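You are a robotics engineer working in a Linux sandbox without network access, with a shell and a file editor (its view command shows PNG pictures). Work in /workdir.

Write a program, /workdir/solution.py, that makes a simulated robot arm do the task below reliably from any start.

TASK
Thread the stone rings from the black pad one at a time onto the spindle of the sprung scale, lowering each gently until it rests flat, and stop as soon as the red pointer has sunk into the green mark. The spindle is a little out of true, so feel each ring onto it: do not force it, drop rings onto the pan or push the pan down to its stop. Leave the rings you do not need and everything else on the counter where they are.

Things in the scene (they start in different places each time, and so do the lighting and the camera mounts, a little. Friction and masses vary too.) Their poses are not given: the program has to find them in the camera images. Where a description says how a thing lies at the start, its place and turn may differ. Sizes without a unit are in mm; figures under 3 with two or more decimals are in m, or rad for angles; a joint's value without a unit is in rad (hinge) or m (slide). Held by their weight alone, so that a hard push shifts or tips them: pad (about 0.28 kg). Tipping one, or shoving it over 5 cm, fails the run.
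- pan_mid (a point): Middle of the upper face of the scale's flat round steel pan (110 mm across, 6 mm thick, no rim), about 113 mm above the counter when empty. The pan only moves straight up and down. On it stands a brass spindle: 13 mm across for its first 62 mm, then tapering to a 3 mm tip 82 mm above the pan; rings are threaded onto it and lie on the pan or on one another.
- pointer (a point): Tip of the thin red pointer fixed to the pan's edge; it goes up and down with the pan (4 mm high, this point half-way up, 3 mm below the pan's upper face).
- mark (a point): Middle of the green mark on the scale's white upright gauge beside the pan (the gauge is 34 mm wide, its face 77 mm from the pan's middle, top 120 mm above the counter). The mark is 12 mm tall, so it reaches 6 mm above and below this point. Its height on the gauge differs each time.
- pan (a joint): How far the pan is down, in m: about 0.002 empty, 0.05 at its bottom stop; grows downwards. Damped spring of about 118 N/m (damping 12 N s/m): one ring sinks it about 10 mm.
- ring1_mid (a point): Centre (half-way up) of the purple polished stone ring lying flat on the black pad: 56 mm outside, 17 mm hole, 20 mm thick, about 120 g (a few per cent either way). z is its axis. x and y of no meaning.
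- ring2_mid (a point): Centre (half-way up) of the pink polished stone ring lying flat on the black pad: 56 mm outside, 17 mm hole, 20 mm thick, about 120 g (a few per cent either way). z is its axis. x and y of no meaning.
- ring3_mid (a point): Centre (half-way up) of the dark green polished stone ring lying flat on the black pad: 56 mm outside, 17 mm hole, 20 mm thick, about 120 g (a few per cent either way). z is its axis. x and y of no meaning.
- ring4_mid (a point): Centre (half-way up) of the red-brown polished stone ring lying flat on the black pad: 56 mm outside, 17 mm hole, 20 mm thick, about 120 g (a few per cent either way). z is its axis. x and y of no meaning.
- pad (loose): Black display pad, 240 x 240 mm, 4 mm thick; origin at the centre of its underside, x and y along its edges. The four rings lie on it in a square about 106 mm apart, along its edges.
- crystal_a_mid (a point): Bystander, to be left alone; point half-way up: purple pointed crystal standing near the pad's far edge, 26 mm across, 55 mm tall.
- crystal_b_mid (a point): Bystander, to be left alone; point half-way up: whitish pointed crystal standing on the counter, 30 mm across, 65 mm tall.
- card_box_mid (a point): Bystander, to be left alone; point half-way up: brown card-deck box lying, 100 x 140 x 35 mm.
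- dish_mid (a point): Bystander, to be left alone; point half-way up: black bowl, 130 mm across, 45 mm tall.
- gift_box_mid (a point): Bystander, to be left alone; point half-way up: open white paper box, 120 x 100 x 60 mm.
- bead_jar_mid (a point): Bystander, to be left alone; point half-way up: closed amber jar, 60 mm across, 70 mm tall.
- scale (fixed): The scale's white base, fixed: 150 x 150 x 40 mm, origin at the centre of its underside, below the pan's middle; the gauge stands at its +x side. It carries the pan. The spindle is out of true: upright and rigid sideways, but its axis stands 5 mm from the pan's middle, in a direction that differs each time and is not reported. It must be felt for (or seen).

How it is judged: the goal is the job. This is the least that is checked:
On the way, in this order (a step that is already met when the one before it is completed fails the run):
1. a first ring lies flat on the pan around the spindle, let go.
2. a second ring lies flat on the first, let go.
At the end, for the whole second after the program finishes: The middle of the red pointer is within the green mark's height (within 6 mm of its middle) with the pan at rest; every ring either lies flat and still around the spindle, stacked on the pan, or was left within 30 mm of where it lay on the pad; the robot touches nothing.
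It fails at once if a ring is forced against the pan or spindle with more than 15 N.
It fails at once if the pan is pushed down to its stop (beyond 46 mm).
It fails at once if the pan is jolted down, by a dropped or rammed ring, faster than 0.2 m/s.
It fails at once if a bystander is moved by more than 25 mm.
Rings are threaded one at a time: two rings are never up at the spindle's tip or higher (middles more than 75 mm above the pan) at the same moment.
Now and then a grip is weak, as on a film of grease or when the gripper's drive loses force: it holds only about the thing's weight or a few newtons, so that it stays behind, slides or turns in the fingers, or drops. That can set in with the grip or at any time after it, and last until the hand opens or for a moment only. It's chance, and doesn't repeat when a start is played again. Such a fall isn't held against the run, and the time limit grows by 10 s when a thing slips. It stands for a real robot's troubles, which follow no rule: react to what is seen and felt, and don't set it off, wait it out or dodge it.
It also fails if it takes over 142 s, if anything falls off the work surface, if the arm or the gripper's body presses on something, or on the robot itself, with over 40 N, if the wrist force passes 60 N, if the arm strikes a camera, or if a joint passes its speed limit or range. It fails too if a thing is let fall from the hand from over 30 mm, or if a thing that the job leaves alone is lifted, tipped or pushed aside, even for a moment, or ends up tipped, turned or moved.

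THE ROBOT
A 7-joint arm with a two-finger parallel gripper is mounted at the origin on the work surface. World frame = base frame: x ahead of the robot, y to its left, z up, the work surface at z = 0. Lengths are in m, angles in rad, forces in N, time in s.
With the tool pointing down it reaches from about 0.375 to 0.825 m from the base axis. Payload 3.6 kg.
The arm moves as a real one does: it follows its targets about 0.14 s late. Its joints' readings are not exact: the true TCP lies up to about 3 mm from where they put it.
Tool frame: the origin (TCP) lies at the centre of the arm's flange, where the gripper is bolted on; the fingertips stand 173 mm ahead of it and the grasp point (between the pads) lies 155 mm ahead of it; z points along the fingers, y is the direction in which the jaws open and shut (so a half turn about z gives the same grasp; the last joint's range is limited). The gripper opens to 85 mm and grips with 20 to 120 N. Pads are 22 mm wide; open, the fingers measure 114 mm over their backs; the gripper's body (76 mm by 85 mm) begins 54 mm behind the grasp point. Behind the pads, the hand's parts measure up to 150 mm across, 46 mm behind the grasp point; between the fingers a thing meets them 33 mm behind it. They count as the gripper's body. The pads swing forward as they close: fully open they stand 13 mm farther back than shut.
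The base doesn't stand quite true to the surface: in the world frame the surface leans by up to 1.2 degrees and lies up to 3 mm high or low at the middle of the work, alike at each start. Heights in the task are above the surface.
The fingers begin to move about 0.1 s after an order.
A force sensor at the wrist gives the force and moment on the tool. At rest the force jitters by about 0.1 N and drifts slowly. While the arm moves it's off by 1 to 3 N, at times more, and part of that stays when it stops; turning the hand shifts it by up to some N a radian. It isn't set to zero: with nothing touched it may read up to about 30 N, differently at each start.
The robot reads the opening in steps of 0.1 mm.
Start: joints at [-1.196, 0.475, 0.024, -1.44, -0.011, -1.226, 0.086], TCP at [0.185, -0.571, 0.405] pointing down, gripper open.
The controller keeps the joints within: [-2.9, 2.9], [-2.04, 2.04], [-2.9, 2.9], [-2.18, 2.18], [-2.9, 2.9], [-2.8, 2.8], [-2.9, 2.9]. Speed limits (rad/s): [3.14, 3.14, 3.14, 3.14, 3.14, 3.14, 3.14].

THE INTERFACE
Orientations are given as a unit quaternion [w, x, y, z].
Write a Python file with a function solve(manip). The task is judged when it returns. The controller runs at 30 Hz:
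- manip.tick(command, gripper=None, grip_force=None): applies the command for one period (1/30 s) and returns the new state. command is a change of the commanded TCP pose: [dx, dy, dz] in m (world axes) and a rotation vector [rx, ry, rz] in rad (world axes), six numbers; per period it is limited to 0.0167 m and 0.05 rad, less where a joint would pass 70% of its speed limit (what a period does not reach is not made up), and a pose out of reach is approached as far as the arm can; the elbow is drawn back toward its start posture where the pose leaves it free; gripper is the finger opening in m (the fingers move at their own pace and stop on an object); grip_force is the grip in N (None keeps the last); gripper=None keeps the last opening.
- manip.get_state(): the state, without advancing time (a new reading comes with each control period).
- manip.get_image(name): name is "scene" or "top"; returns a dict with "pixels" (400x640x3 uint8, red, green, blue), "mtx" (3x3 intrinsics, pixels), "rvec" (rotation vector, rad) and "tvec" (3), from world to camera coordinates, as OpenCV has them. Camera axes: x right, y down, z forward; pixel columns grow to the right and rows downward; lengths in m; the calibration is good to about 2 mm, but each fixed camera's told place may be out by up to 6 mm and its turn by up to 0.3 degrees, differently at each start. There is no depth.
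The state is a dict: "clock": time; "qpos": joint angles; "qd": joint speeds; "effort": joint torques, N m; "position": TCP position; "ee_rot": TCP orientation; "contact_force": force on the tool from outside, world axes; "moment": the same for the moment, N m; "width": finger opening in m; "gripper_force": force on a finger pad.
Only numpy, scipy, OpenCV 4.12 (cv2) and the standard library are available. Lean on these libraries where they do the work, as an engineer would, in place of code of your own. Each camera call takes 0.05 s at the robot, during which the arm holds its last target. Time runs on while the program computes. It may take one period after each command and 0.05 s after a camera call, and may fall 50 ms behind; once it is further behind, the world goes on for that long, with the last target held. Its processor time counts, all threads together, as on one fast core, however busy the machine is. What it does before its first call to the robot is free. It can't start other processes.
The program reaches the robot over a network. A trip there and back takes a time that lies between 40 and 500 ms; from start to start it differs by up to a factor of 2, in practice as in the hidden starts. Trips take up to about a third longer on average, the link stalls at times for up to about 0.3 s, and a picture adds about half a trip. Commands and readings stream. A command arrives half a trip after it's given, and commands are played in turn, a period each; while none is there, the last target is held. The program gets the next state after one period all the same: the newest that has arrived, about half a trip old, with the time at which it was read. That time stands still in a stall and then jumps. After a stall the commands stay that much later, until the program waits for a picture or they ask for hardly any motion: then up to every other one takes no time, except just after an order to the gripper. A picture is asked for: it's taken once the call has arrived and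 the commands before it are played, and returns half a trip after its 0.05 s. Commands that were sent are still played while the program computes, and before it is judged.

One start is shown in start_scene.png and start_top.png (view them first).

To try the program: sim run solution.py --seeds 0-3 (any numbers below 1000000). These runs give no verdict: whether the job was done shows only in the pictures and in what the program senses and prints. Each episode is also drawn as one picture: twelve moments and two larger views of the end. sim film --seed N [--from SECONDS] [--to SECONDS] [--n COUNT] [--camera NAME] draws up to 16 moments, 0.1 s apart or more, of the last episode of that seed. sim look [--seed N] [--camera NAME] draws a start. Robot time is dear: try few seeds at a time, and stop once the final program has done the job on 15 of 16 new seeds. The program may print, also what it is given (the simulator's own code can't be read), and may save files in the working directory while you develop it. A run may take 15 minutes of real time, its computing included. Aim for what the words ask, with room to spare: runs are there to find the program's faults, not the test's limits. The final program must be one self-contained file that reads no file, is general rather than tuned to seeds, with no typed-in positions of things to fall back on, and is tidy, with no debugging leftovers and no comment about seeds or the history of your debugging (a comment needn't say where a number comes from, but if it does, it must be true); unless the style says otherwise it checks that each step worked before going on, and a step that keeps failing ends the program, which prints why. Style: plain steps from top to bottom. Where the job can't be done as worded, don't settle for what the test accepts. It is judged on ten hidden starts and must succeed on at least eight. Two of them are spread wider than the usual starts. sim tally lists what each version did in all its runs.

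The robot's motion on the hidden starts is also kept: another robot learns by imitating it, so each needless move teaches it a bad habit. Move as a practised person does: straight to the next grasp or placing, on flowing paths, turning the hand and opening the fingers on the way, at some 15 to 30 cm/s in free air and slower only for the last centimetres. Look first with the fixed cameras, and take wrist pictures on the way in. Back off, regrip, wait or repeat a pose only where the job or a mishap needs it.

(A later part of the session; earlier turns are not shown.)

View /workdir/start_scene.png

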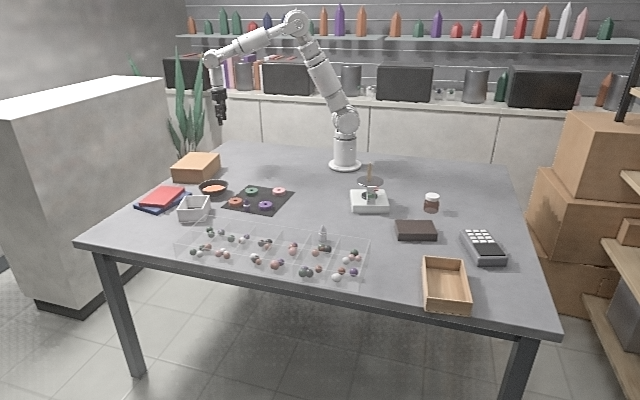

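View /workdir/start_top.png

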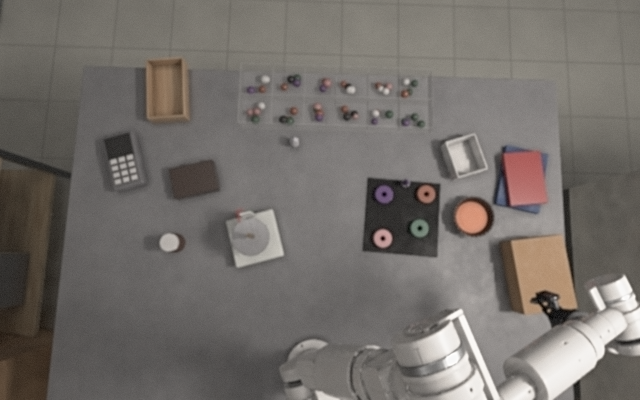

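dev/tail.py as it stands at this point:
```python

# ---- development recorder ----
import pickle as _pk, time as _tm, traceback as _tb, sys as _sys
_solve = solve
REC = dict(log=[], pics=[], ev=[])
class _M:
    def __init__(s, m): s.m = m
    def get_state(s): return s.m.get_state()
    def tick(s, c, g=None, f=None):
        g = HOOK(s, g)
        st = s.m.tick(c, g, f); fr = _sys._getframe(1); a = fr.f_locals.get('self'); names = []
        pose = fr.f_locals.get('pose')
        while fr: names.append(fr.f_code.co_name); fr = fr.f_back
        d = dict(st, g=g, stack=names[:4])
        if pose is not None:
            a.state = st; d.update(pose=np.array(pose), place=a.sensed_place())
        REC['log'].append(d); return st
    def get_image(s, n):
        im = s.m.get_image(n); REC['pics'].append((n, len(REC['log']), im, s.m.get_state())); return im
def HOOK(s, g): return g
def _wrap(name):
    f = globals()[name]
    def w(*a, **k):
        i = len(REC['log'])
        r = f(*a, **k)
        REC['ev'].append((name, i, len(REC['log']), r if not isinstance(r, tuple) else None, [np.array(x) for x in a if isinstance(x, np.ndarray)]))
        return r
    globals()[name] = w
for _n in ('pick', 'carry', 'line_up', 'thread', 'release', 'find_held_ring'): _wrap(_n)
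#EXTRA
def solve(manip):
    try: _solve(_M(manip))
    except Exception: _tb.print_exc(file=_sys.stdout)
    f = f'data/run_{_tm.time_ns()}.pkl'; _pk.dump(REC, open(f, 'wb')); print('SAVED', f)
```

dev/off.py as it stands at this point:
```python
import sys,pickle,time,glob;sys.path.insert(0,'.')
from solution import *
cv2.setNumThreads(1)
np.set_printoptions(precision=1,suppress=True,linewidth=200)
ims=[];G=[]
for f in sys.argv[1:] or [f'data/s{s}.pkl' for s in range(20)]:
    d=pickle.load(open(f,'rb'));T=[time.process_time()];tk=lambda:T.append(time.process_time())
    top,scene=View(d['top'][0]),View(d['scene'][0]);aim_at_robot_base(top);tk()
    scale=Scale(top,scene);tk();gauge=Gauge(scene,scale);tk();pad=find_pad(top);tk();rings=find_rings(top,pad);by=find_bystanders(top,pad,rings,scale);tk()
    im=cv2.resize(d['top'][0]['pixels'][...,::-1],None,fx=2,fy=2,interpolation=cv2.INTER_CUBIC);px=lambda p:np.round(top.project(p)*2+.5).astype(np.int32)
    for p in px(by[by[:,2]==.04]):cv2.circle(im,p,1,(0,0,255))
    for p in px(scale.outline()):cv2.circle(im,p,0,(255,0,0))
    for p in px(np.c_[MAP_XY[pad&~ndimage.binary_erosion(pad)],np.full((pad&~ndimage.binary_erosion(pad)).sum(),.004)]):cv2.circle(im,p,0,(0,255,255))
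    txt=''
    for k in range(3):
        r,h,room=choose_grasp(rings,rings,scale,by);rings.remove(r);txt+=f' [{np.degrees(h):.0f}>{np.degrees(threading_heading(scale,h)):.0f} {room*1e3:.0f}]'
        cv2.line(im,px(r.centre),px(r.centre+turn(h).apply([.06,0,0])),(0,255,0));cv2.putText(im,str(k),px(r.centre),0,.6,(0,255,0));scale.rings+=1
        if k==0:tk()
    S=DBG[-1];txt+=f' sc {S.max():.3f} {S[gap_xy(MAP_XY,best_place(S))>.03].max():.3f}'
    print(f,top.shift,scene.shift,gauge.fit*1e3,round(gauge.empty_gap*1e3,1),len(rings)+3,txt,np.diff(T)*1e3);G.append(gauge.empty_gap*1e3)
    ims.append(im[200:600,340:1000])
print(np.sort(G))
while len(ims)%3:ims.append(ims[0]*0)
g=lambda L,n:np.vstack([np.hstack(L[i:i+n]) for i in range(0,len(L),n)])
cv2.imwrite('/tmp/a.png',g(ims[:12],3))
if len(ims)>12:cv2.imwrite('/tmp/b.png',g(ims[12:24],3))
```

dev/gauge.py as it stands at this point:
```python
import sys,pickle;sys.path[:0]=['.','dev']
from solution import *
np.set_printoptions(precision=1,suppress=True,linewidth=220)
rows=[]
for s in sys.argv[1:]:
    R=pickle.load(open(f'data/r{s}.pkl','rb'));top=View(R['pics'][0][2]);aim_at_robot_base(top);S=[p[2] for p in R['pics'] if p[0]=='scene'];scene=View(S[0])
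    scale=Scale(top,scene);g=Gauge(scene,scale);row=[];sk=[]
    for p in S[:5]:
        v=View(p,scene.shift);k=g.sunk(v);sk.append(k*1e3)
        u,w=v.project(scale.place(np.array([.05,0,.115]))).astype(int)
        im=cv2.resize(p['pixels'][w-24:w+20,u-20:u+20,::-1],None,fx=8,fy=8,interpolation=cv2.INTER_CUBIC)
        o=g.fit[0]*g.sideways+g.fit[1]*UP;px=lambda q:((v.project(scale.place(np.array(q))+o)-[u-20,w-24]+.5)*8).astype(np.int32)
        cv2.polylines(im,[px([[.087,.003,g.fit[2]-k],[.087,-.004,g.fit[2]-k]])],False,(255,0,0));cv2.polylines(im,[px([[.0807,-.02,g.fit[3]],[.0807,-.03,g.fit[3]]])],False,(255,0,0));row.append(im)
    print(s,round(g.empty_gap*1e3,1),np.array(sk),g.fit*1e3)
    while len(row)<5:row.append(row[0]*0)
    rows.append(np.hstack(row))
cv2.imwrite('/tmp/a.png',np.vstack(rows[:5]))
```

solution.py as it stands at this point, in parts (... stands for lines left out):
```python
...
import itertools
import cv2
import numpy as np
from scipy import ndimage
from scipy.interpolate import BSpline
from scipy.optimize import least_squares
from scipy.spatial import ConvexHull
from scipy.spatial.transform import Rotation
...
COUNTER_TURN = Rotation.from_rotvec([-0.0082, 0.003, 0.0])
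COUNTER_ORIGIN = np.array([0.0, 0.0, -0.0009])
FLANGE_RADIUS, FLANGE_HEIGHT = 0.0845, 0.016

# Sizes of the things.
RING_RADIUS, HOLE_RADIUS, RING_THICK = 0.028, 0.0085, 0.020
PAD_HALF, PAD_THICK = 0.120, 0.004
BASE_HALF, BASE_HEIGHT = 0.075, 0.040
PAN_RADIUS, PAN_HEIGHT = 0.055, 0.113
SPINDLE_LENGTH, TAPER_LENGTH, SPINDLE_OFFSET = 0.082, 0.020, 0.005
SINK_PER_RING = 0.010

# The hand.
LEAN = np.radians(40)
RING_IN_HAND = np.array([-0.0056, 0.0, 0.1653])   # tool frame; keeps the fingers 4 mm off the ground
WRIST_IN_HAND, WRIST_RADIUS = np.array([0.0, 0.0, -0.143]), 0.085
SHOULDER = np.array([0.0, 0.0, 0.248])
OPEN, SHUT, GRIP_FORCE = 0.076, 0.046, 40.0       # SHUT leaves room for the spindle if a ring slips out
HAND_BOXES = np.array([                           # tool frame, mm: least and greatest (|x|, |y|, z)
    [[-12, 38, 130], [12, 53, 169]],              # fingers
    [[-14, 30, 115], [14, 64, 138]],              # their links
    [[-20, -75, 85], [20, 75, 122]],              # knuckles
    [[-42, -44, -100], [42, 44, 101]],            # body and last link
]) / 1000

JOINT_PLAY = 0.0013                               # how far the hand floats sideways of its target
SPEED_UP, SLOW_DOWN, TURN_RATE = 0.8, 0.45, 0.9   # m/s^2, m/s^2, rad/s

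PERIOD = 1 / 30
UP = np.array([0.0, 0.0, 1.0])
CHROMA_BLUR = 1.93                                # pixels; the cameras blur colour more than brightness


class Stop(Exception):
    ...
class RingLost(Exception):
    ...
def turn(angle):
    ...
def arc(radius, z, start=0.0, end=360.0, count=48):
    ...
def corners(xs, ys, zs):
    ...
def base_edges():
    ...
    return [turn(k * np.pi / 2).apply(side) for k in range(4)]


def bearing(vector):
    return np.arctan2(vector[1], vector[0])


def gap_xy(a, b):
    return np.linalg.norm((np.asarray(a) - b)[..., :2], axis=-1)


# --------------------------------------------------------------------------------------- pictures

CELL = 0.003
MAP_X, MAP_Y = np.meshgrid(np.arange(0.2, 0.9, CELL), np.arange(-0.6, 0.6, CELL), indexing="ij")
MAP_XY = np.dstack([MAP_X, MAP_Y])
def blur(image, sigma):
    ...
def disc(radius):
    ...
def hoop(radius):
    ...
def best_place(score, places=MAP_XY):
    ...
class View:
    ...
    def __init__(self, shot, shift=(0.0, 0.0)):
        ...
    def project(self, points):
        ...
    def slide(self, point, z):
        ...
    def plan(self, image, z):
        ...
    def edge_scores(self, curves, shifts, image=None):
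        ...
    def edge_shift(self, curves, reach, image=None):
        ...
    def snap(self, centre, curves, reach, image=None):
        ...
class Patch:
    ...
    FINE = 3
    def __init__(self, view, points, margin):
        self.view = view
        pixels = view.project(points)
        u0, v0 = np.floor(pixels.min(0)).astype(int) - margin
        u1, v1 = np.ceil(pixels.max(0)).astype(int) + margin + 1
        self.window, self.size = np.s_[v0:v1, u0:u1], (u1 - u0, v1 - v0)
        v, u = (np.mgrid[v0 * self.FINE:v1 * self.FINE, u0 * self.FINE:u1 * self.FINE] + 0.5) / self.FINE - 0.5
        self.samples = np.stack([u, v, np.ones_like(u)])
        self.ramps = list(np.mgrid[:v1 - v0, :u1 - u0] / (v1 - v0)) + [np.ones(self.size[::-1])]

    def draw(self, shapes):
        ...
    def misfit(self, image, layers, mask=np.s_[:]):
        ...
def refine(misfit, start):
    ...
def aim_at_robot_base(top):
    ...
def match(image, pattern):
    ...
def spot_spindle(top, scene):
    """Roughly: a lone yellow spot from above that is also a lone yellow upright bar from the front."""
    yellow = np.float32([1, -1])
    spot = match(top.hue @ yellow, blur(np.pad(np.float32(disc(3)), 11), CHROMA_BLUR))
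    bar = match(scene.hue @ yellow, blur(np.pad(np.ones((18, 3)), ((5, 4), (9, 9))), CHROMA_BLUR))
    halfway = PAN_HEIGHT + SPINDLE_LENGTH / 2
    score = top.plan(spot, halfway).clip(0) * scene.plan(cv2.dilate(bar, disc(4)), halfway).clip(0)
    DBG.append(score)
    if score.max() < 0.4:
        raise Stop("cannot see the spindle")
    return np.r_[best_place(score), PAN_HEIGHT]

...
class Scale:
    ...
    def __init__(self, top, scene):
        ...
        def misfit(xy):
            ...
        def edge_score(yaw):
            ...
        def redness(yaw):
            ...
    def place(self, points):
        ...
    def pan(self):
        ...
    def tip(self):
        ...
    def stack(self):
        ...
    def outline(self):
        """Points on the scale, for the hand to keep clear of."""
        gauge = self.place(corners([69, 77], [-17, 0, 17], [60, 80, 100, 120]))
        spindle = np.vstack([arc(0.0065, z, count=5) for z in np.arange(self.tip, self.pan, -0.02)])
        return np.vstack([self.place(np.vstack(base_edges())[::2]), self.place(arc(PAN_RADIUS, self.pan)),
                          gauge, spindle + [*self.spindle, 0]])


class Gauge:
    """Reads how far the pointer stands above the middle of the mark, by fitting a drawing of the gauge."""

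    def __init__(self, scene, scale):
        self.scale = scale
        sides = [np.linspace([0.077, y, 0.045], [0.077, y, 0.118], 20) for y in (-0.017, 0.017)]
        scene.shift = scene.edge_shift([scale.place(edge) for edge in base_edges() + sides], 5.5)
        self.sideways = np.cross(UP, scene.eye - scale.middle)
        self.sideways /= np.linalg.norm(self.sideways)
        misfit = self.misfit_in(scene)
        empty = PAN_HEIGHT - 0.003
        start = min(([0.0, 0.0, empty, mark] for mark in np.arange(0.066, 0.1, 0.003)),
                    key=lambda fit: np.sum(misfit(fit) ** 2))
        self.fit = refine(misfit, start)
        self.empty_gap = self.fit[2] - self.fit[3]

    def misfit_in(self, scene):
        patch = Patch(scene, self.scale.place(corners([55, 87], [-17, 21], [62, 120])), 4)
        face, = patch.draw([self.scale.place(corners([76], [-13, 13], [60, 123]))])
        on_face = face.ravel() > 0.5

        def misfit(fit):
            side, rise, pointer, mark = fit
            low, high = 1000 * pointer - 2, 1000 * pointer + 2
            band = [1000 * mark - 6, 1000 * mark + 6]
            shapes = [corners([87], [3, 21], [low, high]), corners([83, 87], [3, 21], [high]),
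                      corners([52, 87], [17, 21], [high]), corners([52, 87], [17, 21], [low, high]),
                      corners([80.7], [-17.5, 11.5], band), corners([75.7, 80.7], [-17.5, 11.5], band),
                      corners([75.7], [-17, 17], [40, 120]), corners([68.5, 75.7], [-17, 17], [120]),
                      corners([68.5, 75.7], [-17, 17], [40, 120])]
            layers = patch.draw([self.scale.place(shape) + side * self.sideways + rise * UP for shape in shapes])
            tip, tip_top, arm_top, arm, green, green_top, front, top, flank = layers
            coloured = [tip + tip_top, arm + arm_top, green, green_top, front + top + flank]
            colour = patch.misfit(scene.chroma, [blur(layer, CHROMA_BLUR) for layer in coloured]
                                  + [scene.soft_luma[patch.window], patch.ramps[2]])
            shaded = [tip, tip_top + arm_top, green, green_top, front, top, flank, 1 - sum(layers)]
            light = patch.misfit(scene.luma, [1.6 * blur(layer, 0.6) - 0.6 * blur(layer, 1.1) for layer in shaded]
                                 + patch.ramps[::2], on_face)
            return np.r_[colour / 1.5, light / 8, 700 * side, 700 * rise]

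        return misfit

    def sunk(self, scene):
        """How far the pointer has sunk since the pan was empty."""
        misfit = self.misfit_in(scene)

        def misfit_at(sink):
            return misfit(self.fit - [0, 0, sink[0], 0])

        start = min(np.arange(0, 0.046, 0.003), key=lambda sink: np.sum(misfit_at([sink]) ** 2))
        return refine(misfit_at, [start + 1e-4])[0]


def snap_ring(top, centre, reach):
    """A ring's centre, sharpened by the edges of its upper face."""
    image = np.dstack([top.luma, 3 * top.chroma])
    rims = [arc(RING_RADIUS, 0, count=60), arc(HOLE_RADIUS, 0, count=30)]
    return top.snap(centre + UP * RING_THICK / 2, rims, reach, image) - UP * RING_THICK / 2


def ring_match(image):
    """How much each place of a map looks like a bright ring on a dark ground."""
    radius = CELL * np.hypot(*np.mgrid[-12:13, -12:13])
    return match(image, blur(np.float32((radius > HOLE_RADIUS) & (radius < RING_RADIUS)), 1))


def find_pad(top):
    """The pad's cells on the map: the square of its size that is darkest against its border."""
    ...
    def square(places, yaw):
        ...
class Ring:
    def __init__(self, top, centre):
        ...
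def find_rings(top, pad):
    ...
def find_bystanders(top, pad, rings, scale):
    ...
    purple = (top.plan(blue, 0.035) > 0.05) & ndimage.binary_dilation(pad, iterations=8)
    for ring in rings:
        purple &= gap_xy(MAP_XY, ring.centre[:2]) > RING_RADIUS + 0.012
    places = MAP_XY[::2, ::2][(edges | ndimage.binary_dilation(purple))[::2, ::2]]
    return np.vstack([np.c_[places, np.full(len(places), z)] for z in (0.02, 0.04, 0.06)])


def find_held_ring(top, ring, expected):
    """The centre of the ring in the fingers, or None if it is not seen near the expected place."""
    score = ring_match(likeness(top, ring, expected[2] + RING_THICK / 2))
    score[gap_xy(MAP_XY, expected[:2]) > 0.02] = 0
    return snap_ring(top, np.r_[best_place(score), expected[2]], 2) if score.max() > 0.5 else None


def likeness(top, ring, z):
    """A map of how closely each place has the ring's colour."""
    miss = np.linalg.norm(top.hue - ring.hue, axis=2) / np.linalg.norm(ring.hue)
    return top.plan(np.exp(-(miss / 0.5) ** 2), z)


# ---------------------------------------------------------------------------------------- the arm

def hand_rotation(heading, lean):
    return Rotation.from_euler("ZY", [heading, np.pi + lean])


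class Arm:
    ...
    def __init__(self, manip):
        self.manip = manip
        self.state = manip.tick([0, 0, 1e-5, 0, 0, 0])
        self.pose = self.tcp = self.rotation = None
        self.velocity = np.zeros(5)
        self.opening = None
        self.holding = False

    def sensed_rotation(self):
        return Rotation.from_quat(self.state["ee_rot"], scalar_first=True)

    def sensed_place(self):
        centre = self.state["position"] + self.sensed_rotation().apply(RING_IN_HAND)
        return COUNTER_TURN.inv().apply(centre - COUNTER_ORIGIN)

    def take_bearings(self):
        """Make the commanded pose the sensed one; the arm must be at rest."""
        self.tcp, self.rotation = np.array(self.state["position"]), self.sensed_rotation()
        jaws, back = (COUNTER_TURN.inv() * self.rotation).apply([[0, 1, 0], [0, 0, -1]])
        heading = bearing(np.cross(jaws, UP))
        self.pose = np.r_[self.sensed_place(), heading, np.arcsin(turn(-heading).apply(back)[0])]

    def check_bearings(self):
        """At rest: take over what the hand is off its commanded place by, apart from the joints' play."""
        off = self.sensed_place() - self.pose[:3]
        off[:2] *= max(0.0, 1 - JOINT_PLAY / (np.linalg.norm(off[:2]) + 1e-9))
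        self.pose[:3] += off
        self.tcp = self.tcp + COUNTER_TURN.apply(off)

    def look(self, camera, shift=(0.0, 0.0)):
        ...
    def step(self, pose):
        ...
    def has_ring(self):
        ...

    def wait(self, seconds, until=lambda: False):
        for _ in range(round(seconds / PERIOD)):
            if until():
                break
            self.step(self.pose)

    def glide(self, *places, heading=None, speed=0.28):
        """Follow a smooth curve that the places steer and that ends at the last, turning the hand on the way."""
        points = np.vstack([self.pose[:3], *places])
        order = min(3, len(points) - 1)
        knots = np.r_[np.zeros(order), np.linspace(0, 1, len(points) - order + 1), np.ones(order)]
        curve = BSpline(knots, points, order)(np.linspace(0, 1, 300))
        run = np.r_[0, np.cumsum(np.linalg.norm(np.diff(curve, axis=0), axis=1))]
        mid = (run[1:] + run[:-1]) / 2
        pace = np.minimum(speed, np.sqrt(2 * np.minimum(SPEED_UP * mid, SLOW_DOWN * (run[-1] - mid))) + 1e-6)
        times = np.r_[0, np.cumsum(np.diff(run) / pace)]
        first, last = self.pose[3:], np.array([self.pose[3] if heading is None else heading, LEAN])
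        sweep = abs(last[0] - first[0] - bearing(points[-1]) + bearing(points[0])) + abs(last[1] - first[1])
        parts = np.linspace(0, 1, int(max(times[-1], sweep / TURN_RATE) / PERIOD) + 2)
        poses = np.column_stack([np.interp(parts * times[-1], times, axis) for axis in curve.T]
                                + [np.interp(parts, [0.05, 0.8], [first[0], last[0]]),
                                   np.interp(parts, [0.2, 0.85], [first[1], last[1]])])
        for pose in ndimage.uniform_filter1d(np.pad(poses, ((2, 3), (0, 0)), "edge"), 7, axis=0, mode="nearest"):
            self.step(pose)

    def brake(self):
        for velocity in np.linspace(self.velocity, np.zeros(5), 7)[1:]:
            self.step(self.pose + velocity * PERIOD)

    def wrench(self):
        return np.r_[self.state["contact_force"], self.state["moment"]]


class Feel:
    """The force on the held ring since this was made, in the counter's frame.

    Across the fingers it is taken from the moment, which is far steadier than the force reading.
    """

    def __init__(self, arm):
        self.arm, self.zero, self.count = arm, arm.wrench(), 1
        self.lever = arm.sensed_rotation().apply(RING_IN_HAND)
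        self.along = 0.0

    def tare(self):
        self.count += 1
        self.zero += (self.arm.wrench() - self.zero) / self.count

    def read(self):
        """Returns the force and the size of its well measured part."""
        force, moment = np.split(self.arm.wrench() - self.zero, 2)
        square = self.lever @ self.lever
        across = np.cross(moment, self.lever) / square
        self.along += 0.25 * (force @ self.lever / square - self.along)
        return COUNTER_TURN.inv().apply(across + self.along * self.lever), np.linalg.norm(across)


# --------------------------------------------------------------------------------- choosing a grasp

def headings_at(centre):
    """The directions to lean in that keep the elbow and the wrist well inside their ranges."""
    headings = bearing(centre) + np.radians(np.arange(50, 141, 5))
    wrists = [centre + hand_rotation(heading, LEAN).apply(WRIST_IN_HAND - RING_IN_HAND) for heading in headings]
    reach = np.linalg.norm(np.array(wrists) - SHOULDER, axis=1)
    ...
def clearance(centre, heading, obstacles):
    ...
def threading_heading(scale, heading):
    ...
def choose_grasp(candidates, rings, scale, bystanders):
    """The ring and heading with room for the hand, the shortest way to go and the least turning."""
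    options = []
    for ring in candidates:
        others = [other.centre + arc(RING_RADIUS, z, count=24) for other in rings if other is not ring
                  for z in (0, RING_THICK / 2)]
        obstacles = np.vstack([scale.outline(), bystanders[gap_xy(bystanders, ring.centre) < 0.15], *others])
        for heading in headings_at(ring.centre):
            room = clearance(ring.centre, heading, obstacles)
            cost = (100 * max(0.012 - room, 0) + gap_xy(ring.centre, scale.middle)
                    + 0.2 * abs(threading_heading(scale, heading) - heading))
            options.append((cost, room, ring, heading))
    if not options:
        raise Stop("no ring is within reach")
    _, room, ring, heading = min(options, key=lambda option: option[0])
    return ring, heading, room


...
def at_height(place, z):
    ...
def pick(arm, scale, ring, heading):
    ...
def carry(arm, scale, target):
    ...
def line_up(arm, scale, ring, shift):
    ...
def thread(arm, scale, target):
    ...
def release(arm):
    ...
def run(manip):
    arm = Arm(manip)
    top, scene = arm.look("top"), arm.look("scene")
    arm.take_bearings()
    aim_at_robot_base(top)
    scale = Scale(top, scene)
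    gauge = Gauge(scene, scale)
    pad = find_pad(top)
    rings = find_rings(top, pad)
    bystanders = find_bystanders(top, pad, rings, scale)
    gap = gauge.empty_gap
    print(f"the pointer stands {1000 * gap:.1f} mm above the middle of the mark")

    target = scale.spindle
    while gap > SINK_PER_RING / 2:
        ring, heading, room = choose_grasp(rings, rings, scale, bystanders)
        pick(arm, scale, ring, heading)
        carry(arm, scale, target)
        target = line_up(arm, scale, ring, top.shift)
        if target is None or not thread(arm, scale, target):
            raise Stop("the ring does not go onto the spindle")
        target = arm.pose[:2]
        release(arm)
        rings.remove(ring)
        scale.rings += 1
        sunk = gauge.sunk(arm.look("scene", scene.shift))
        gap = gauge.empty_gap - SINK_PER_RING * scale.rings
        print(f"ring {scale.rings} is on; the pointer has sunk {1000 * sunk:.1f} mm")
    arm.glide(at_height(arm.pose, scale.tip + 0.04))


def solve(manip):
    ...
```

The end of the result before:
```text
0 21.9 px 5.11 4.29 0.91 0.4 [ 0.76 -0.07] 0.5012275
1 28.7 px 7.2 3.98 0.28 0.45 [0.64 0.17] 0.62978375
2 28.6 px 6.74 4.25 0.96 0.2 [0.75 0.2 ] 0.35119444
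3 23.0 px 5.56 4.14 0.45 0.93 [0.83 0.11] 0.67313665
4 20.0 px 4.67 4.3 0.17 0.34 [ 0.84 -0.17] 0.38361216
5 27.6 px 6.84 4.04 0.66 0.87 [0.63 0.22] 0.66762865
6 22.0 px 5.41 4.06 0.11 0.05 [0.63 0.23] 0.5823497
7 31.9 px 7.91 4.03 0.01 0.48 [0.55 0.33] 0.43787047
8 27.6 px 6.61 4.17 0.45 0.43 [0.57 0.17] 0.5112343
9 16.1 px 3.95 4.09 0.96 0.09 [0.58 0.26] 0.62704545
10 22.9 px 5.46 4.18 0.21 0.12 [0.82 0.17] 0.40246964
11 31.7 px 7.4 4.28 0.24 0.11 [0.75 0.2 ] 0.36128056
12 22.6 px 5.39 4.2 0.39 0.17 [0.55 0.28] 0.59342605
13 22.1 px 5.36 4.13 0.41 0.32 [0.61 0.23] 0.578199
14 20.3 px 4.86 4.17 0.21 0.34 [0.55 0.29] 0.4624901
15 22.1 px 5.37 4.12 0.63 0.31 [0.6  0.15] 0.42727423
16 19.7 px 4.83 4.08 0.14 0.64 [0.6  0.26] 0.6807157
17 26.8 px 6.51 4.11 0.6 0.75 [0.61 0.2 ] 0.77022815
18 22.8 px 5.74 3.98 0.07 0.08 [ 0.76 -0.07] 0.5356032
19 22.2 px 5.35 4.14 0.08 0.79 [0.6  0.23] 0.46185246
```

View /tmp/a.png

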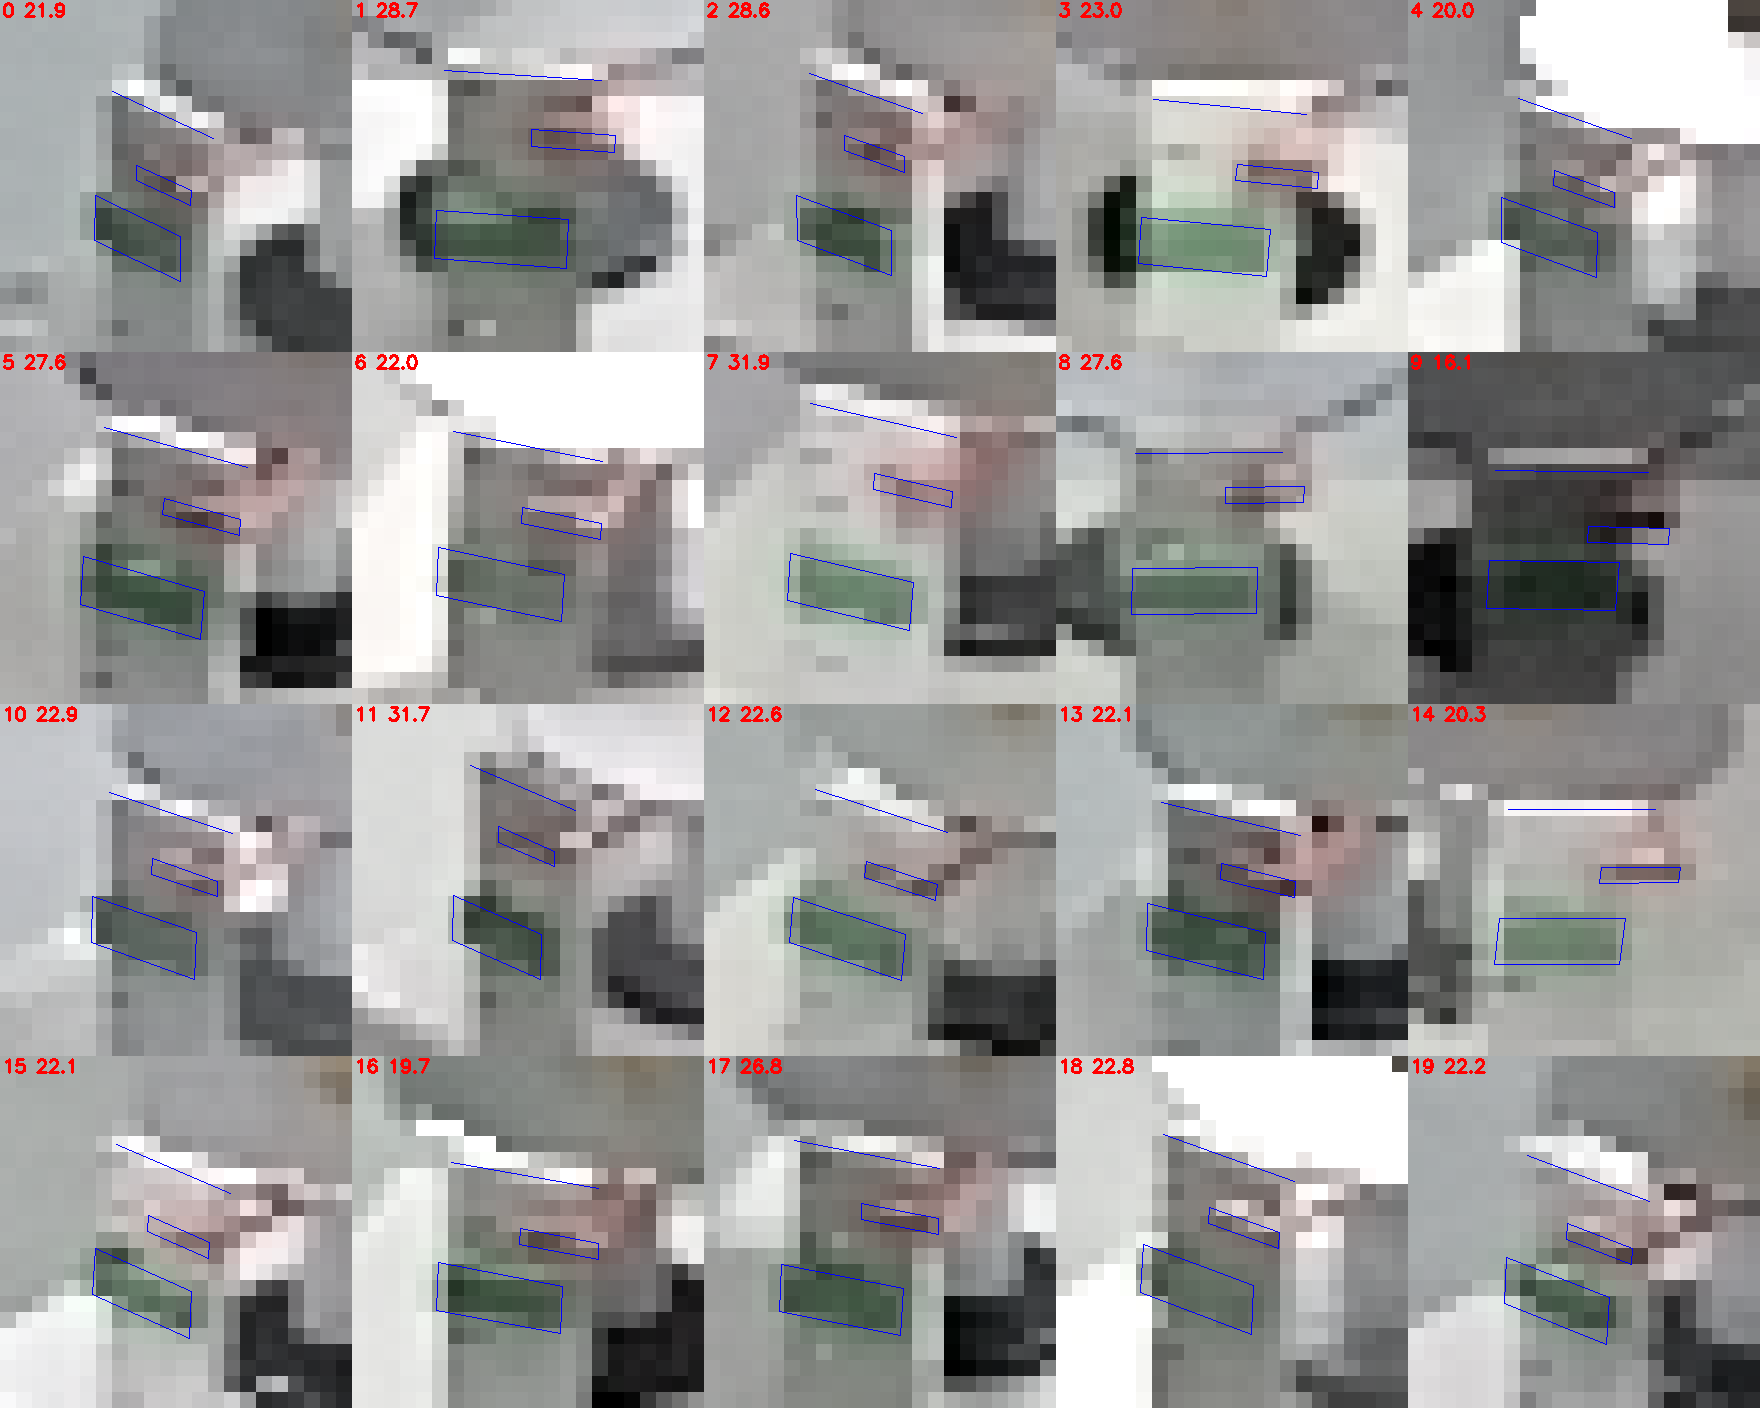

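```bash
cd /workdir; cat > dev/t11.py <<'E'
import sys,pickle;sys.path[:0]=['.','dev']
from solution import *
np.set_printoptions(precision=2,suppress=True,linewidth=220)
V=[]
orig=Patch.misfit;last=[None]
def mf(self,image,layers,mask=np.s_[:]):
    if len(layers)==10:
        b=np.column_stack([l.ravel() for l in layers])[mask];d=image[self.window].ravel()[mask];c=np.linalg.solve(b.T@b+1e-4*np.eye(10),b.T@d);off=c[8]*.5+c[9];last[0]=(c[:6]+off)/(c[4]+off)
    return orig(self,image,layers,mask)
Patch.misfit=mf;A=[]
for s in range(20):
    d=pickle.load(open(f'data/s{s}.pkl','rb'));top,scene=View(d['top'][0]),View(d['scene'][0]);aim_at_robot_base(top);scale=Scale(top,scene);V.append((top,View(d['scene'][0]),scale));g=Gauge(scene,scale)
    g.misfit_in(scene)(g.fit);print(s,last[0]);A.append(last[0])
print(np.median(A,0))
for yel in ([1,-1],[0,-1],[-.25,-1]):
  for pad in (11,8):
    r=[]
    for top,scene,scale in V:
        yellow=np.float32(yel)
        spot=match(top.hue@yellow,blur(np.pad(np.float32(disc(3)),pad),CHROMA_BLUR))
        bar=match(scene.hue@yellow,blur(np.pad(np.ones((18,3)),((5,4),(9,9))),CHROMA_BLUR))
        S=top.plan(spot,.154).clip(0)*scene.plan(cv2.dilate(bar,disc(4)),.154).clip(0);near=gap_xy(MAP_XY,scale.spindle)<.02
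        r.append([S[near].max(),S[~near].max()])
    r=np.array(r);print(yel,pad,r[:,0].min(),r[:,1].max(),np.sort(r[:,0]-r[:,1])[:6])
E
python3 dev/t11.py
```

```text
0 [0.34 1.51 0.64 0.82 1.   2.17]
1 [0.5  1.73 0.67 0.79 1.   2.26]
2 [0.51 1.35 0.54 0.89 1.   1.98]
3 [0.24 0.92 0.67 0.65 1.   1.15]
4 [0.53 1.94 0.76 0.74 1.   2.71]
5 [0.39 2.   0.58 1.   1.   2.  ]
6 [0.63 2.16 0.83 0.79 1.   2.76]
7 [0.55 0.95 0.64 0.81 1.   1.17]
8 [-0.    2.12  0.71  1.46  1.    1.4 ]
9 [0.46 0.48 0.63 1.39 1.   1.67]
10 [0.72 1.67 0.73 0.68 1.   2.12]
11 [0.73 0.77 0.65 0.34 1.   1.5 ]
12 [0.47 1.3  0.65 0.69 1.   1.88]
13 [0.44 2.22 0.64 0.56 1.   1.16]
14 [0.49 1.22 0.73 0.83 1.   1.67]
15 [0.53 1.08 0.62 0.66 1.   1.54]
16 [0.34 1.9  0.58 1.05 1.   2.07]
17 [0.54 1.85 0.64 0.68 1.   1.75]
18 [0.69 2.49 0.82 0.77 1.   2.18]
19 [0.43 1.79 0.58 0.91 1.   1.72]
[0.49 1.7  0.65 0.79 1.   1.81]
[1, -1] 11 0.6017049 0.77022815 [0.09 0.12 0.15 0.18 0.19 0.19]
[1, -1] 8 0.8095279 0.76512975 [0.15 0.19 0.2  0.21 0.24 0.26]
[0, -1] 11 0.6279658 0.69871765 [0.16 0.17 0.19 0.24 0.27 0.28]
[0, -1] 8 0.7936425 0.72831 [0.19 0.23 0.26 0.28 0.28 0.29]
[-0.25, -1] 11 0.62323374 0.6664017 [0.13 0.21 0.21 0.26 0.27 0.27]
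[-0.25, -1] 8 0.78073037 0.6803051 [0.24 0.28 0.29 0.29 0.29 0.34]
```

```bash
cd /workdir; python3 - <<'E'
s=open('solution.py').read()
def rep(a,b):
    global s
    assert s.count(a)==1,a
    s=s.replace(a,b)
rep("    DBG.append(score)\n","");rep("DBG=[]\n","\n")
rep("yellow = np.float32([1, -1])","yellow = np.float32([-0.25, -1])")
rep("np.float32(disc(3)), 11)","np.float32(disc(3)), 8)")
a=s.index('class Gauge:');b=s.index('def snap_ring')
s=s[:a]+'''class Gauge:
    """Reads how far the pointer stands above the middle of the mark, by fitting a drawing of the gauge.

    The pointer is only one pixel thick, so the readings of all pictures so far are pooled.
    """

    def __init__(self, scene, scale):
        self.scale = scale
        sides = [np.linspace([0.077, y, 0.045], [0.077, y, 0.118], 20) for y in (-0.017, 0.017)]
        self.shift = scene.shift = scene.edge_shift([scale.place(edge) for edge in base_edges() + sides], 5.5)
        self.sideways = turn(bearing(scene.eye - scale.middle)).apply([0, 1, 0])
        misfit = self.misfit_in(scene)
        start = min(([0.0, 0.0, PAN_HEIGHT - 0.002, mark] for mark in np.arange(0.066, 0.1, 0.003)),
                    key=lambda fit: np.sum(misfit(fit) ** 2))
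        self.fit = refine(misfit, start)                 # shift sideways and up, heights of pointer and mark
        self.empty_gaps = [self.fit[2] - self.fit[3]]

    def misfit_in(self, scene):
        patch = Patch(scene, self.scale.place(corners([55, 87], [-17, 21], [62, 120])), 4)
        face, = patch.draw([self.scale.place(corners([76], [-13, 13], [60, 123]))])
        on_face = face.ravel() > 0.5

        def misfit(fit):
            side, rise, pointer, mark = fit
            low, high = 1000 * pointer - 2, 1000 * pointer + 2
            band = [1000 * mark - 6, 1000 * mark + 6]
            shapes = [corners([87], [3, 21], [low, high]), corners([83, 87], [3, 21], [high]),
                      corners([52, 87], [17, 21], [high]), corners([52, 87], [17, 21], [low, high]),
                      corners([80.7], [-17.5, 11.5], band), corners([75.7, 80.7], [-17.5, 11.5], band),
                      corners([75.7], [-17, 17], [40, 120]), corners([68.5, 75.7], [-17, 17], [120]),
                      corners([68.5, 75.7], [-17, 17], [40, 120])]
            layers = patch.draw([self.scale.place(shape) + side * self.sideways + rise * UP for shape in shapes])
            tip, tip_top, arm_top, arm, green, green_top, front, top, flank = layers
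            coloured = [tip + tip_top, arm + arm_top, green, green_top, front + top + flank]
            colour = patch.misfit(scene.chroma, [blur(layer, CHROMA_BLUR) for layer in coloured]
                                  + [scene.soft_luma[patch.window], patch.ramps[2]])
            # The pointer's front is about half as bright as the gauge's, and the camera sharpens brightness.
            shaded = [front + 0.5 * tip, tip_top + arm_top, green, green_top, top, flank, 1 + arm - sum(layers)]
            light = patch.misfit(scene.luma, [1.6 * blur(layer, 0.6) - 0.6 * blur(layer, 1.1) for layer in shaded]
                                 + [patch.ramps[0]], on_face)
            return np.r_[colour / 1.5, light / 8, 700 * side, 700 * rise]

        return misfit

    def read(self, scene):
        """Takes a reading; returns whether the pointer has sunk as far as the counted rings should take it."""
        misfit = self.misfit_in(scene)

        def misfit_at(sink):
            return misfit(self.fit - [0, 0, sink[0], 0])

        start = min(np.arange(0.001, 0.046, 0.002), key=lambda sink: np.sum(misfit_at([sink]) ** 2))
        surplus = refine(misfit_at, [start])[0] - SINK_PER_RING * self.scale.rings
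        self.empty_gaps.append(self.empty_gaps[0] - np.clip(surplus, -0.004, 0.004))
        return surplus

    @property
    def gap(self):
        return np.mean(self.empty_gaps) - SINK_PER_RING * self.scale.rings


'''+s[b:]
rep("self.ramps = list(np.mgrid[:v1 - v0, :u1 - u0] / (v1 - v0)) +","self.ramps = list(np.mgrid[:v1 - v0, :u1 - u0] / (v1 - v0) - 0.5) +")
a=s.index('def find_held_ring');b=s.index('# ---------------------------------------------------------------------------------------- the arm')
s=s[:a]+'''def colour_match(top, ring, z):
    """How much each place of the map looks like this ring with its upper face at height z."""
    miss = np.linalg.norm(top.hue - ring.hue, axis=2) / np.linalg.norm(ring.hue)
    return ring_match(top.plan(np.exp(-(miss / 0.6) ** 2), z))


def find_held_ring(top, ring, expected):
    """The centre of the ring in the fingers, or None if it is not seen near the expected place."""
    score = colour_match(top, ring, expected[2] + RING_THICK / 2)
    score[gap_xy(MAP_XY, expected[:2]) > 0.02] = 0
    return snap_ring(top, np.r_[best_place(score), expected[2]], 2) if score.max() > 0.4 else None


def find_lying_ring(top, ring, scale, pad):
    """The centre of a ring that lies flat on the stack, the pan, the scale's base, the pad or the counter."""
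    score = colour_match(top, ring, RING_THICK)
    if score.max() < 0.6:
        return None
    seen = np.r_[best_place(score), RING_THICK]
    supports = [(scale.stack, lambda place: gap_xy(place[:2], scale.spindle) < 0.012),
                (scale.pan - SINK_PER_RING, lambda place: gap_xy(place, scale.middle) < PAN_RADIUS),
                (BASE_HEIGHT, lambda place: np.abs(scale.turn.inv().apply(place - scale.middle)[:2]).max() < BASE_HALF),
                (PAD_THICK, lambda place: gap_xy(MAP_XY[pad], place[:2]).min() < 0.015),
                (0.0, lambda place: True)]
    z = next(z for z, holds in supports if holds(top.slide(seen, z + RING_THICK)))
    return snap_ring(top, top.slide(seen, z + RING_THICK) - UP * RING_THICK / 2, 1.5)


'''+s[b:]
rep("self.state = manip.tick([0, 0, 1e-5, 0, 0, 0])\n        self.pose = self.tcp = self.rotation = None\n","""self.state = manip.get_state()
        self.tcp, self.rotation = np.array(self.state["position"]), self.sensed_rotation()
        jaws, back = (COUNTER_TURN.inv() * self.rotation).apply([[0, 1, 0], [0, 0, -1]])
        heading = bearing(np.cross(jaws, UP))
        self.pose = np.r_[self.sensed_place(), heading, np.arcsin(turn(-heading).apply(back)[0])]
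""")
a=s.index('    def take_bearings');b=s.index('    def check_bearings');s=s[:a]+s[b:]
rep("JOINT_PLAY = 0.0013 ","JOINT_PLAY = 0.003  ")
rep("heading=None, speed=0.28):\n        \"\"\"Follow a smooth curve that the places steer and that ends at the last, turning the hand on the way.\"\"\"",
 "heading=None, sinking=0.0):\n        \"\"\"Follow a smooth curve that the places steer, turning the hand on the way.\n\n        It ends at the last place, at rest or going on down at the speed given as sinking.\n        \"\"\"")
rep("pace = np.minimum(speed, np.sqrt(2 * np.minimum(SPEED_UP * mid, SLOW_DOWN * (run[-1] - mid))) + 1e-6)","pace = np.sqrt(np.minimum(2 * SPEED_UP * mid, sinking ** 2 + 2 * SLOW_DOWN * (run[-1] - mid))).clip(1e-6, SPEED)")
rep('''        for pose in ndimage.uniform_filter1d(np.pad(poses, ((2, 3), (0, 0)), "edge"), 7, axis=0, mode="nearest"):
''','''        onward = poses[-1] - np.outer(np.arange(1, 7), [0, 0, sinking * PERIOD, 0, 0])
        for pose in ndimage.uniform_filter1d(np.vstack([poses[[0, 0]], poses, onward]), 7, axis=0, mode="nearest")[:-3]:
''')
rep("SPEED_UP, SLOW_DOWN, TURN_RATE = 0.8, 0.45, 0.9   # m/s^2, m/s^2, rad/s","SPEED, FEELING_SPEED, TURN_RATE = 0.28, 0.03, 0.9  # m/s, m/s, rad/s\nSPEED_UP, SLOW_DOWN = 0.8, 0.45                   # m/s^2")
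a=s.index('class Feel:');b=s.index('# --------------------------------------------------------------------------------- choosing')
s=s[:a]+'''class Feel:
    """The force on the held ring, in the counter's frame.

    Across the fingers it is taken from the moment, which is far steadier than the force reading.
    """

    def __init__(self, arm):
        self.arm, self.zero, self.along = arm, arm.wrench(), 0.0

    def tare(self):
        self.zero += 0.2 * (self.arm.wrench() - self.zero)

    def read(self):
        """Returns the force, and whether it is clearly more than noise."""
        force, moment = np.split(self.arm.wrench() - self.zero, 2)
        lever = self.arm.sensed_rotation().apply(RING_IN_HAND)
        across = np.cross(moment, lever) / (lever @ lever)
        self.along += 0.25 * (force @ lever / (lever @ lever) - self.along)
        force = COUNTER_TURN.inv().apply(across + self.along * lever)
        return force, np.linalg.norm(across) > 0.3 or self.along * np.linalg.norm(lever) < -1.5


'''+s[b:]
rep('''    _, room, ring, heading = min(options, key=lambda option: option[0])
    return ring, heading, room''','''    _, room, ring, heading = min(options, key=lambda option: option[0])
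    if room < -0.008:
        raise Stop("there is no room for the hand around the ring")
    return ring, heading''')
a=s.index('def pick(')
s=s[:a]+'''def come_down(arm, scale, goal, heading):
    """Go to a place on the counter, arriving from straight above."""
    here = arm.pose[:3]
    if gap_xy(here, scale.middle) < 0.03:                    # up off the spindle first
        via = [at_height(here, scale.tip + 0.045), at_height(0.8 * here + 0.2 * goal, scale.tip + 0.055)]
    else:                                                    # round the robot's base, which spares the elbow
        halfway = (here + goal) / 2
        radius = (gap_xy(here, 0) + gap_xy(goal, 0)) / 2 + 0.12 * gap_xy(here, goal)
        via = [at_height(halfway * radius / gap_xy(halfway, 0), here[2])]
    height = np.clip(via[-1][2], goal[2] + 0.06, goal[2] + 0.14)
    arm.glide(*via, at_height(goal, height), goal + UP * 0.06, goal, heading=heading)


def grip(arm, ring):
    """Close on the ring. Returns how far its centre is from its usual place in the hand, along the heading."""
    for _ in range(3):
        arm.opening = SHUT
        arm.wait(2.0, until=lambda: arm.state["width"] < 2 * RING_RADIUS + 0.002)
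        arm.wait(0.25, until=lambda: arm.state["gripper_force"] > GRIP_FORCE / 2)
        if not arm.has_ring():
            raise RingLost
        if arm.state["gripper_force"] > GRIP_FORCE / 2:
            arm.holding = True
            arm.check_bearings()
            return (ring.centre - arm.sensed_place())[:2] @ direction(arm.pose[3])
        print("the grip feels weak; gripping again")
        arm.opening = OPEN
        arm.wait(2.0, until=lambda: arm.state["width"] > OPEN - 0.01)
    raise Stop("the fingers do not grip")


def carry(arm, scale, target, heading):
    """Lift the ring and bring it down to just above the spindle's tip."""
    here, goal = arm.pose[:3], at_height(target, scale.tip + RING_THICK / 2 + 0.012)
    arm.glide(here + UP * 0.08, at_height(0.85 * here + 0.15 * goal, goal[2] + 0.01), goal + UP * 0.035,
              goal + UP * 0.02, goal, heading=heading, sinking=FEELING_SPEED)


def feel_down(arm, scale):
    """Feel the ring down the spindle until the pan carries it. Returns whether it got there.

    What is felt arrives about half a second late. So the hand is never sent further below the last
    place known to be free than the pan can safely sink, and it gives way from where a push was felt,
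    by less than the hole's play.
    """
    at_tip = scale.tip + RING_THICK / 2                      # heights of the ring's centre
    on_shaft = at_tip - TAPER_LENGTH - 0.002
    landing = scale.stack + RING_THICK / 2
    rest = landing - 0.8 * SINK_PER_RING
    spare = SAFE_SINK - SINK_PER_RING * scale.rings
    feel = Feel(arm)
    first_aim = aim = arm.pose[:2]
    free, speed, halted = at_tip, -arm.velocity[2], 0.0
    while halted < 3.0 and gap_xy(aim, first_aim) < 0.011:
        place = arm.sensed_place()
        force, pushed = feel.read()
        sideways = np.linalg.norm(force[:2])
        if place[2] > at_tip + 0.008:
            feel.tare()
        elif not pushed:
            free = min(free, place[2])
        elif sideways > (0.5 if free > on_shaft else 1.0) and sideways > 0.7 * force[2]:
            aim = place[:2] + GIVE * force[:2] / sideways
        elif free < landing + 0.014 and halted > 0:
            return True

        lowest = max(rest, free - (min(spare, 0.02) if free > on_shaft else spare))
        left = max(arm.pose[2] - lowest, 0)
        limit = FEELING_SPEED if free > on_shaft or arm.pose[2] < landing + 0.008 else 2 * FEELING_SPEED
        speed = min(np.clip(limit, speed - 0.3 * PERIOD, speed + 0.3 * PERIOD), np.sqrt(0.4 * left), left / PERIOD)
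        halted = halted + PERIOD if speed < 0.001 else 0.0
        arm.step(arm.pose + np.r_[0.3 * (aim - arm.pose[:2]), -speed * PERIOD, 0, 0])
    return False


def thread(arm, scale, ring, shift):
    """Get the ring onto the pan; if it sticks, lift it clear and aim anew by the top camera."""
    for _ in range(2):
        if feel_down(arm, scale):
            return True
        print("the ring sticks; looking at how it sits in the fingers")
        arm.glide(at_height(arm.pose, scale.tip + RING_THICK / 2 + 0.025))
        arm.wait(0.3)
        top = arm.look("top", shift)
        arm.check_bearings()
        seen = find_held_ring(top, ring, arm.pose[:3])
        if seen is None:
            return False
        target = arm.sensed_place()[:2] + scale.spindle - seen[:2]
        arm.glide(at_height(target, arm.pose[2] - 0.005), at_height(target, arm.pose[2] - 0.012),
                  sinking=FEELING_SPEED)
    return feel_down(arm, scale)


def release(arm):
    arm.holding, arm.opening = False, OPEN
    arm.wait(0.35)


def search(arm, scale, ring, rings, pad, shift):
    """Find a ring that is out of the hand, moving the hand out of the view if need be."""
    arm.brake()
    arm.opening = OPEN
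    clear = at_height(arm.pose, max(arm.pose[2], scale.tip + 0.045))
    aside = [turn(angle).apply(clear) for angle in (0.0, -0.5, 0.5)]
    if gap_xy(arm.pose[:3], scale.middle) > 0.1 and arm.pose[2] > 0.05:
        aside.insert(0, arm.pose[:3])
    for place in aside:
        if np.linalg.norm(place - arm.pose[:3]) > 0.01:
            arm.glide(at_height(arm.pose, place[2]), place,
                      heading=arm.pose[3] + bearing(place) - bearing(arm.pose))
        last = None
        for _ in range(6):                                   # until it is seen lying still
            top = arm.look("top", shift)
            centre = find_lying_ring(top, ring, scale, pad)
            if centre is None:
                break
            if last is not None and gap_xy(centre, last) < 0.002:
                ring.centre = centre
                return
            last = centre
    raise Stop("a ring has fallen and is not to be seen lying flat")


def run(manip):
    arm = Arm(manip)
    top, scene = arm.look("top"), arm.look("scene")
    aim_at_robot_base(top)
    scale = Scale(top, scene)
    gauge = Gauge(scene, scale)
    pad = find_pad(top)
    rings = find_rings(top, pad)
    bystanders = find_bystanders(top, pad, rings, scale)
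    print(f"the pointer stands {1000 * gauge.gap:.1f} mm above the middle of the mark")

    spindle = scale.spindle                                  # where the arm finds it
    candidates, mishaps = rings, 0
    while gauge.gap > SINK_PER_RING / 2:
        ring, heading = choose_grasp(candidates, rings, scale, bystanders)
        arm.opening = OPEN
        try:
            come_down(arm, scale, ring.centre, heading)
            slack = grip(arm, ring)
            over_spindle = threading_heading(scale, heading)
            in_hand = slack * direction(over_spindle)
            carry(arm, scale, spindle - in_hand, over_spindle)
            if not thread(arm, scale, ring, top.shift):
                come_down(arm, scale, ring.home + UP * 0.012, heading)
                release(arm)
                raise RingLost
            spindle = arm.pose[:2] + in_hand
            release(arm)
        except RingLost:
            mishaps += 1
            if mishaps > 5:
                raise Stop("the rings keep slipping or sticking") from None
            print("the ring is out of the hand; looking for it")
            search(arm, scale, ring, rings, pad, top.shift)
            if gap_xy(ring.centre[:2], scale.spindle) > 0.012:
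                candidates = [ring]
                continue
        rings.remove(ring)
        candidates = rings
        scale.rings += 1
        surplus = gauge.read(arm.look("scene", gauge.shift))
        print(f"ring {scale.rings} is on; the pointer stands {1000 * gauge.gap:.1f} mm above the mark's middle", surplus)

    arm.glide(at_height(arm.pose, max(arm.pose[2], scale.tip + 0.035)))


def solve(manip):
    try:
        run(manip)
    except Stop as reason:
        print("stopped:", reason)
'''
rep("SINK_PER_RING = 0.010\n","SINK_PER_RING, SAFE_SINK = 0.010, 0.036           # SAFE_SINK: from the empty pan, well short of the stop\nGIVE = 0.0025                                     # the hole has 4 mm of play on the spindle\n")
rep('''def gap_xy(''','''def direction(angle):
    return np.array([np.cos(angle), np.sin(angle)])


def gap_xy(''')
open('solution.py','w').write(s)

t=open('dev/tail.py').read()
t=t.replace("('pick', 'carry', 'line_up', 'thread', 'release', 'find_held_ring')","('come_down','grip', 'carry', 'feel_down', 'release', 'find_held_ring','find_lying_ring','search')").replace("names[:4]","names[:5]")
open('dev/tail.py','w').write(t)
t=open('dev/off.py').read()
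t=t.replace("    S=DBG[-1];txt+=f' sc {S.max():.3f} {S[gap_xy(MAP_XY,best_place(S))>.03].max():.3f}'\n","").replace("r,h,room=choose_grasp(rings,rings,scale,by);","r,h=choose_grasp(rings,rings,scale,by);room=0;").replace("gauge.empty_gap","gauge.empty_gaps[0]")
open('dev/off.py','w').write(t)
t=open('dev/gauge.py').read()
t=t.replace("for p in S[:5]:","for n,p in enumerate(S[:5]):").replace("k=g.sunk(v);","scale.rings=n;k=g.read(v)+.01*n;").replace("g.empty_gap*","g.empty_gaps[0]*")
open('dev/gauge.py','w').write(t)
E
OMP_NUM_THREADS=1 python3 dev/off.py | cut -c1-110; python3 dev/gauge.py 1
```

```text
data/s0.pkl [-1.1 -1.4] [ 2.1 -1.7] [  0.6   0.7 109.9  87.7] 22.2 4  [76>76 0] [79>79 0] [75>75 0] [ 25.1  58
data/s1.pkl [-2.9  1.5] [0.1 1.8] [ -1.1   0.8 109.8  81.2] 28.7 4  [79>79 0] [79>79 0] [73>78 0] [ 20.9  51.3
data/s2.pkl [-0.5 -2.3] [1.7 2.1] [  0.4   0.2 112.6  83.6] 29.0 4  [46>74 0] [78>78 0] [62>74 0] [10.1 32.2 7
data/s3.pkl [ 1.3 -0.4] [-1.1  1.3] [  0.2   0.6 109.7  86.8] 23.0 4  [91>93 0] [94>94 0] [84>93 0] [12.3 33.6
data/s4.pkl [-0.3  1. ] [ 0.8 -1.2] [ -0.5  -0.1 109.6  89.6] 20.0 4  [86>86 0] [74>85 0] [87>87 0] [11.1 32.6
data/s5.pkl [-0.9  0.2] [1.1 0.2] [ -1.    0.7 112.4  84.8] 27.6 4  [88>88 0] [89>89 0] [50>86 0] [11.  31.2 5
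data/s6.pkl [1.6 0.8] [-1.4  0.9] [ -0.5   2.  109.   87.6] 21.4 4  [86>86 0] [86>86 0] [60>86 0] [ 14.6  45. 
data/s7.pkl [ 1.3 -0.2] [ 1.2 -0.1] [ -0.8   1.3 110.6  78.7] 31.9 4  [102>102 0] [85>99 0] [74>99 0] [ 16.   
data/s8.pkl [ 0.5 -0. ] [-0.1  2.4] [  3.1  -0.1 112.5  86.3] 26.2 4  [80>80 0] [70>80 0] [40>80 0] [ 14.8  46
data/s9.pkl [-1.2 -2.3] [-0.2  1.4] [  1.4  -0.3 110.6  94.6] 16.1 4  [94>94 0] [92>92 0] [92>92 0] [ 16.   47
data/s10.pkl [-0.6  0.2] [2.9 1.4] [  1.1   0.6 111.4  89. ] 22.4 4  [83>83 0] [84>84 0] [76>82 0] [ 12.2  48.
data/s11.pkl [0.8 2.6] [-1.4 -0.4] [  0.1  -0.7 113.4  80.9] 32.5 4  [57>78 0] [78>78 0] [82>82 0] [ 15.7  45.
data/s12.pkl [-1.2 -0.8] [1.  2.5] [ -0.   -0.3 110.4  87.7] 22.7 4  [83>96 0] [91>96 0] [68>96 0] [11.1 30.6 
data/s13.pkl [-1.  -1.5] [0.9 1.2] [ -1.6   2.9 110.5  88. ] 22.4 4  [77>88 0] [71>88 0] [83>88 0] [ 11.5  32.
data/s14.pkl [-0.7  0.4] [-0.9  0.7] [  3.7   1.5 110.1  88.3] 21.8 4  [69>93 0] [95>95 0] [67>93 0] [10.5 31.
data/s15.pkl [-0.6  0.1] [1.4 0.9] [ -1.4  -1.  110.8  88.6] 22.2 4  [82>82 0] [76>81 0] [86>86 0] [12.7 31.7 
data/s16.pkl [1.8 0.9] [1.7 2.2] [ -0.    0.6 110.8  90.9] 19.9 4  [86>91 0] [76>91 0] [37>91 0] [ 15.3  44.6 
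data/s17.pkl [-2.1  2.2] [0.4 1.6] [ -1.6   1.2 111.7  85. ] 26.7 4  [91>91 0] [71>85 0] [66>85 0] [ 11.5  41.
data/s18.pkl [-0.6 -0.9] [2.2 3. ] [  0.4   0.7 111.   88. ] 22.9 4  [73>90 0] [109>109 0] [59>90 0] [ 17.7  5
data/s19.pkl [-1.  -1.9] [ 0.9 -0.4] [ -2.9   0.5 109.8  87.7] 22.1 4  [92>92 0] [94>94 0] [90>90 0] [ 20.6  5
[16.1 19.9 20.  21.4 21.8 22.1 22.2 22.2 22.4 22.4 22.7 22.9 23.  26.2 26.7 27.6 28.7 29.  31.9 32.5]
1 28.6 [-0.  12.4 20.9 31. ] [ -1.3   0.6 109.7  81.1]
```

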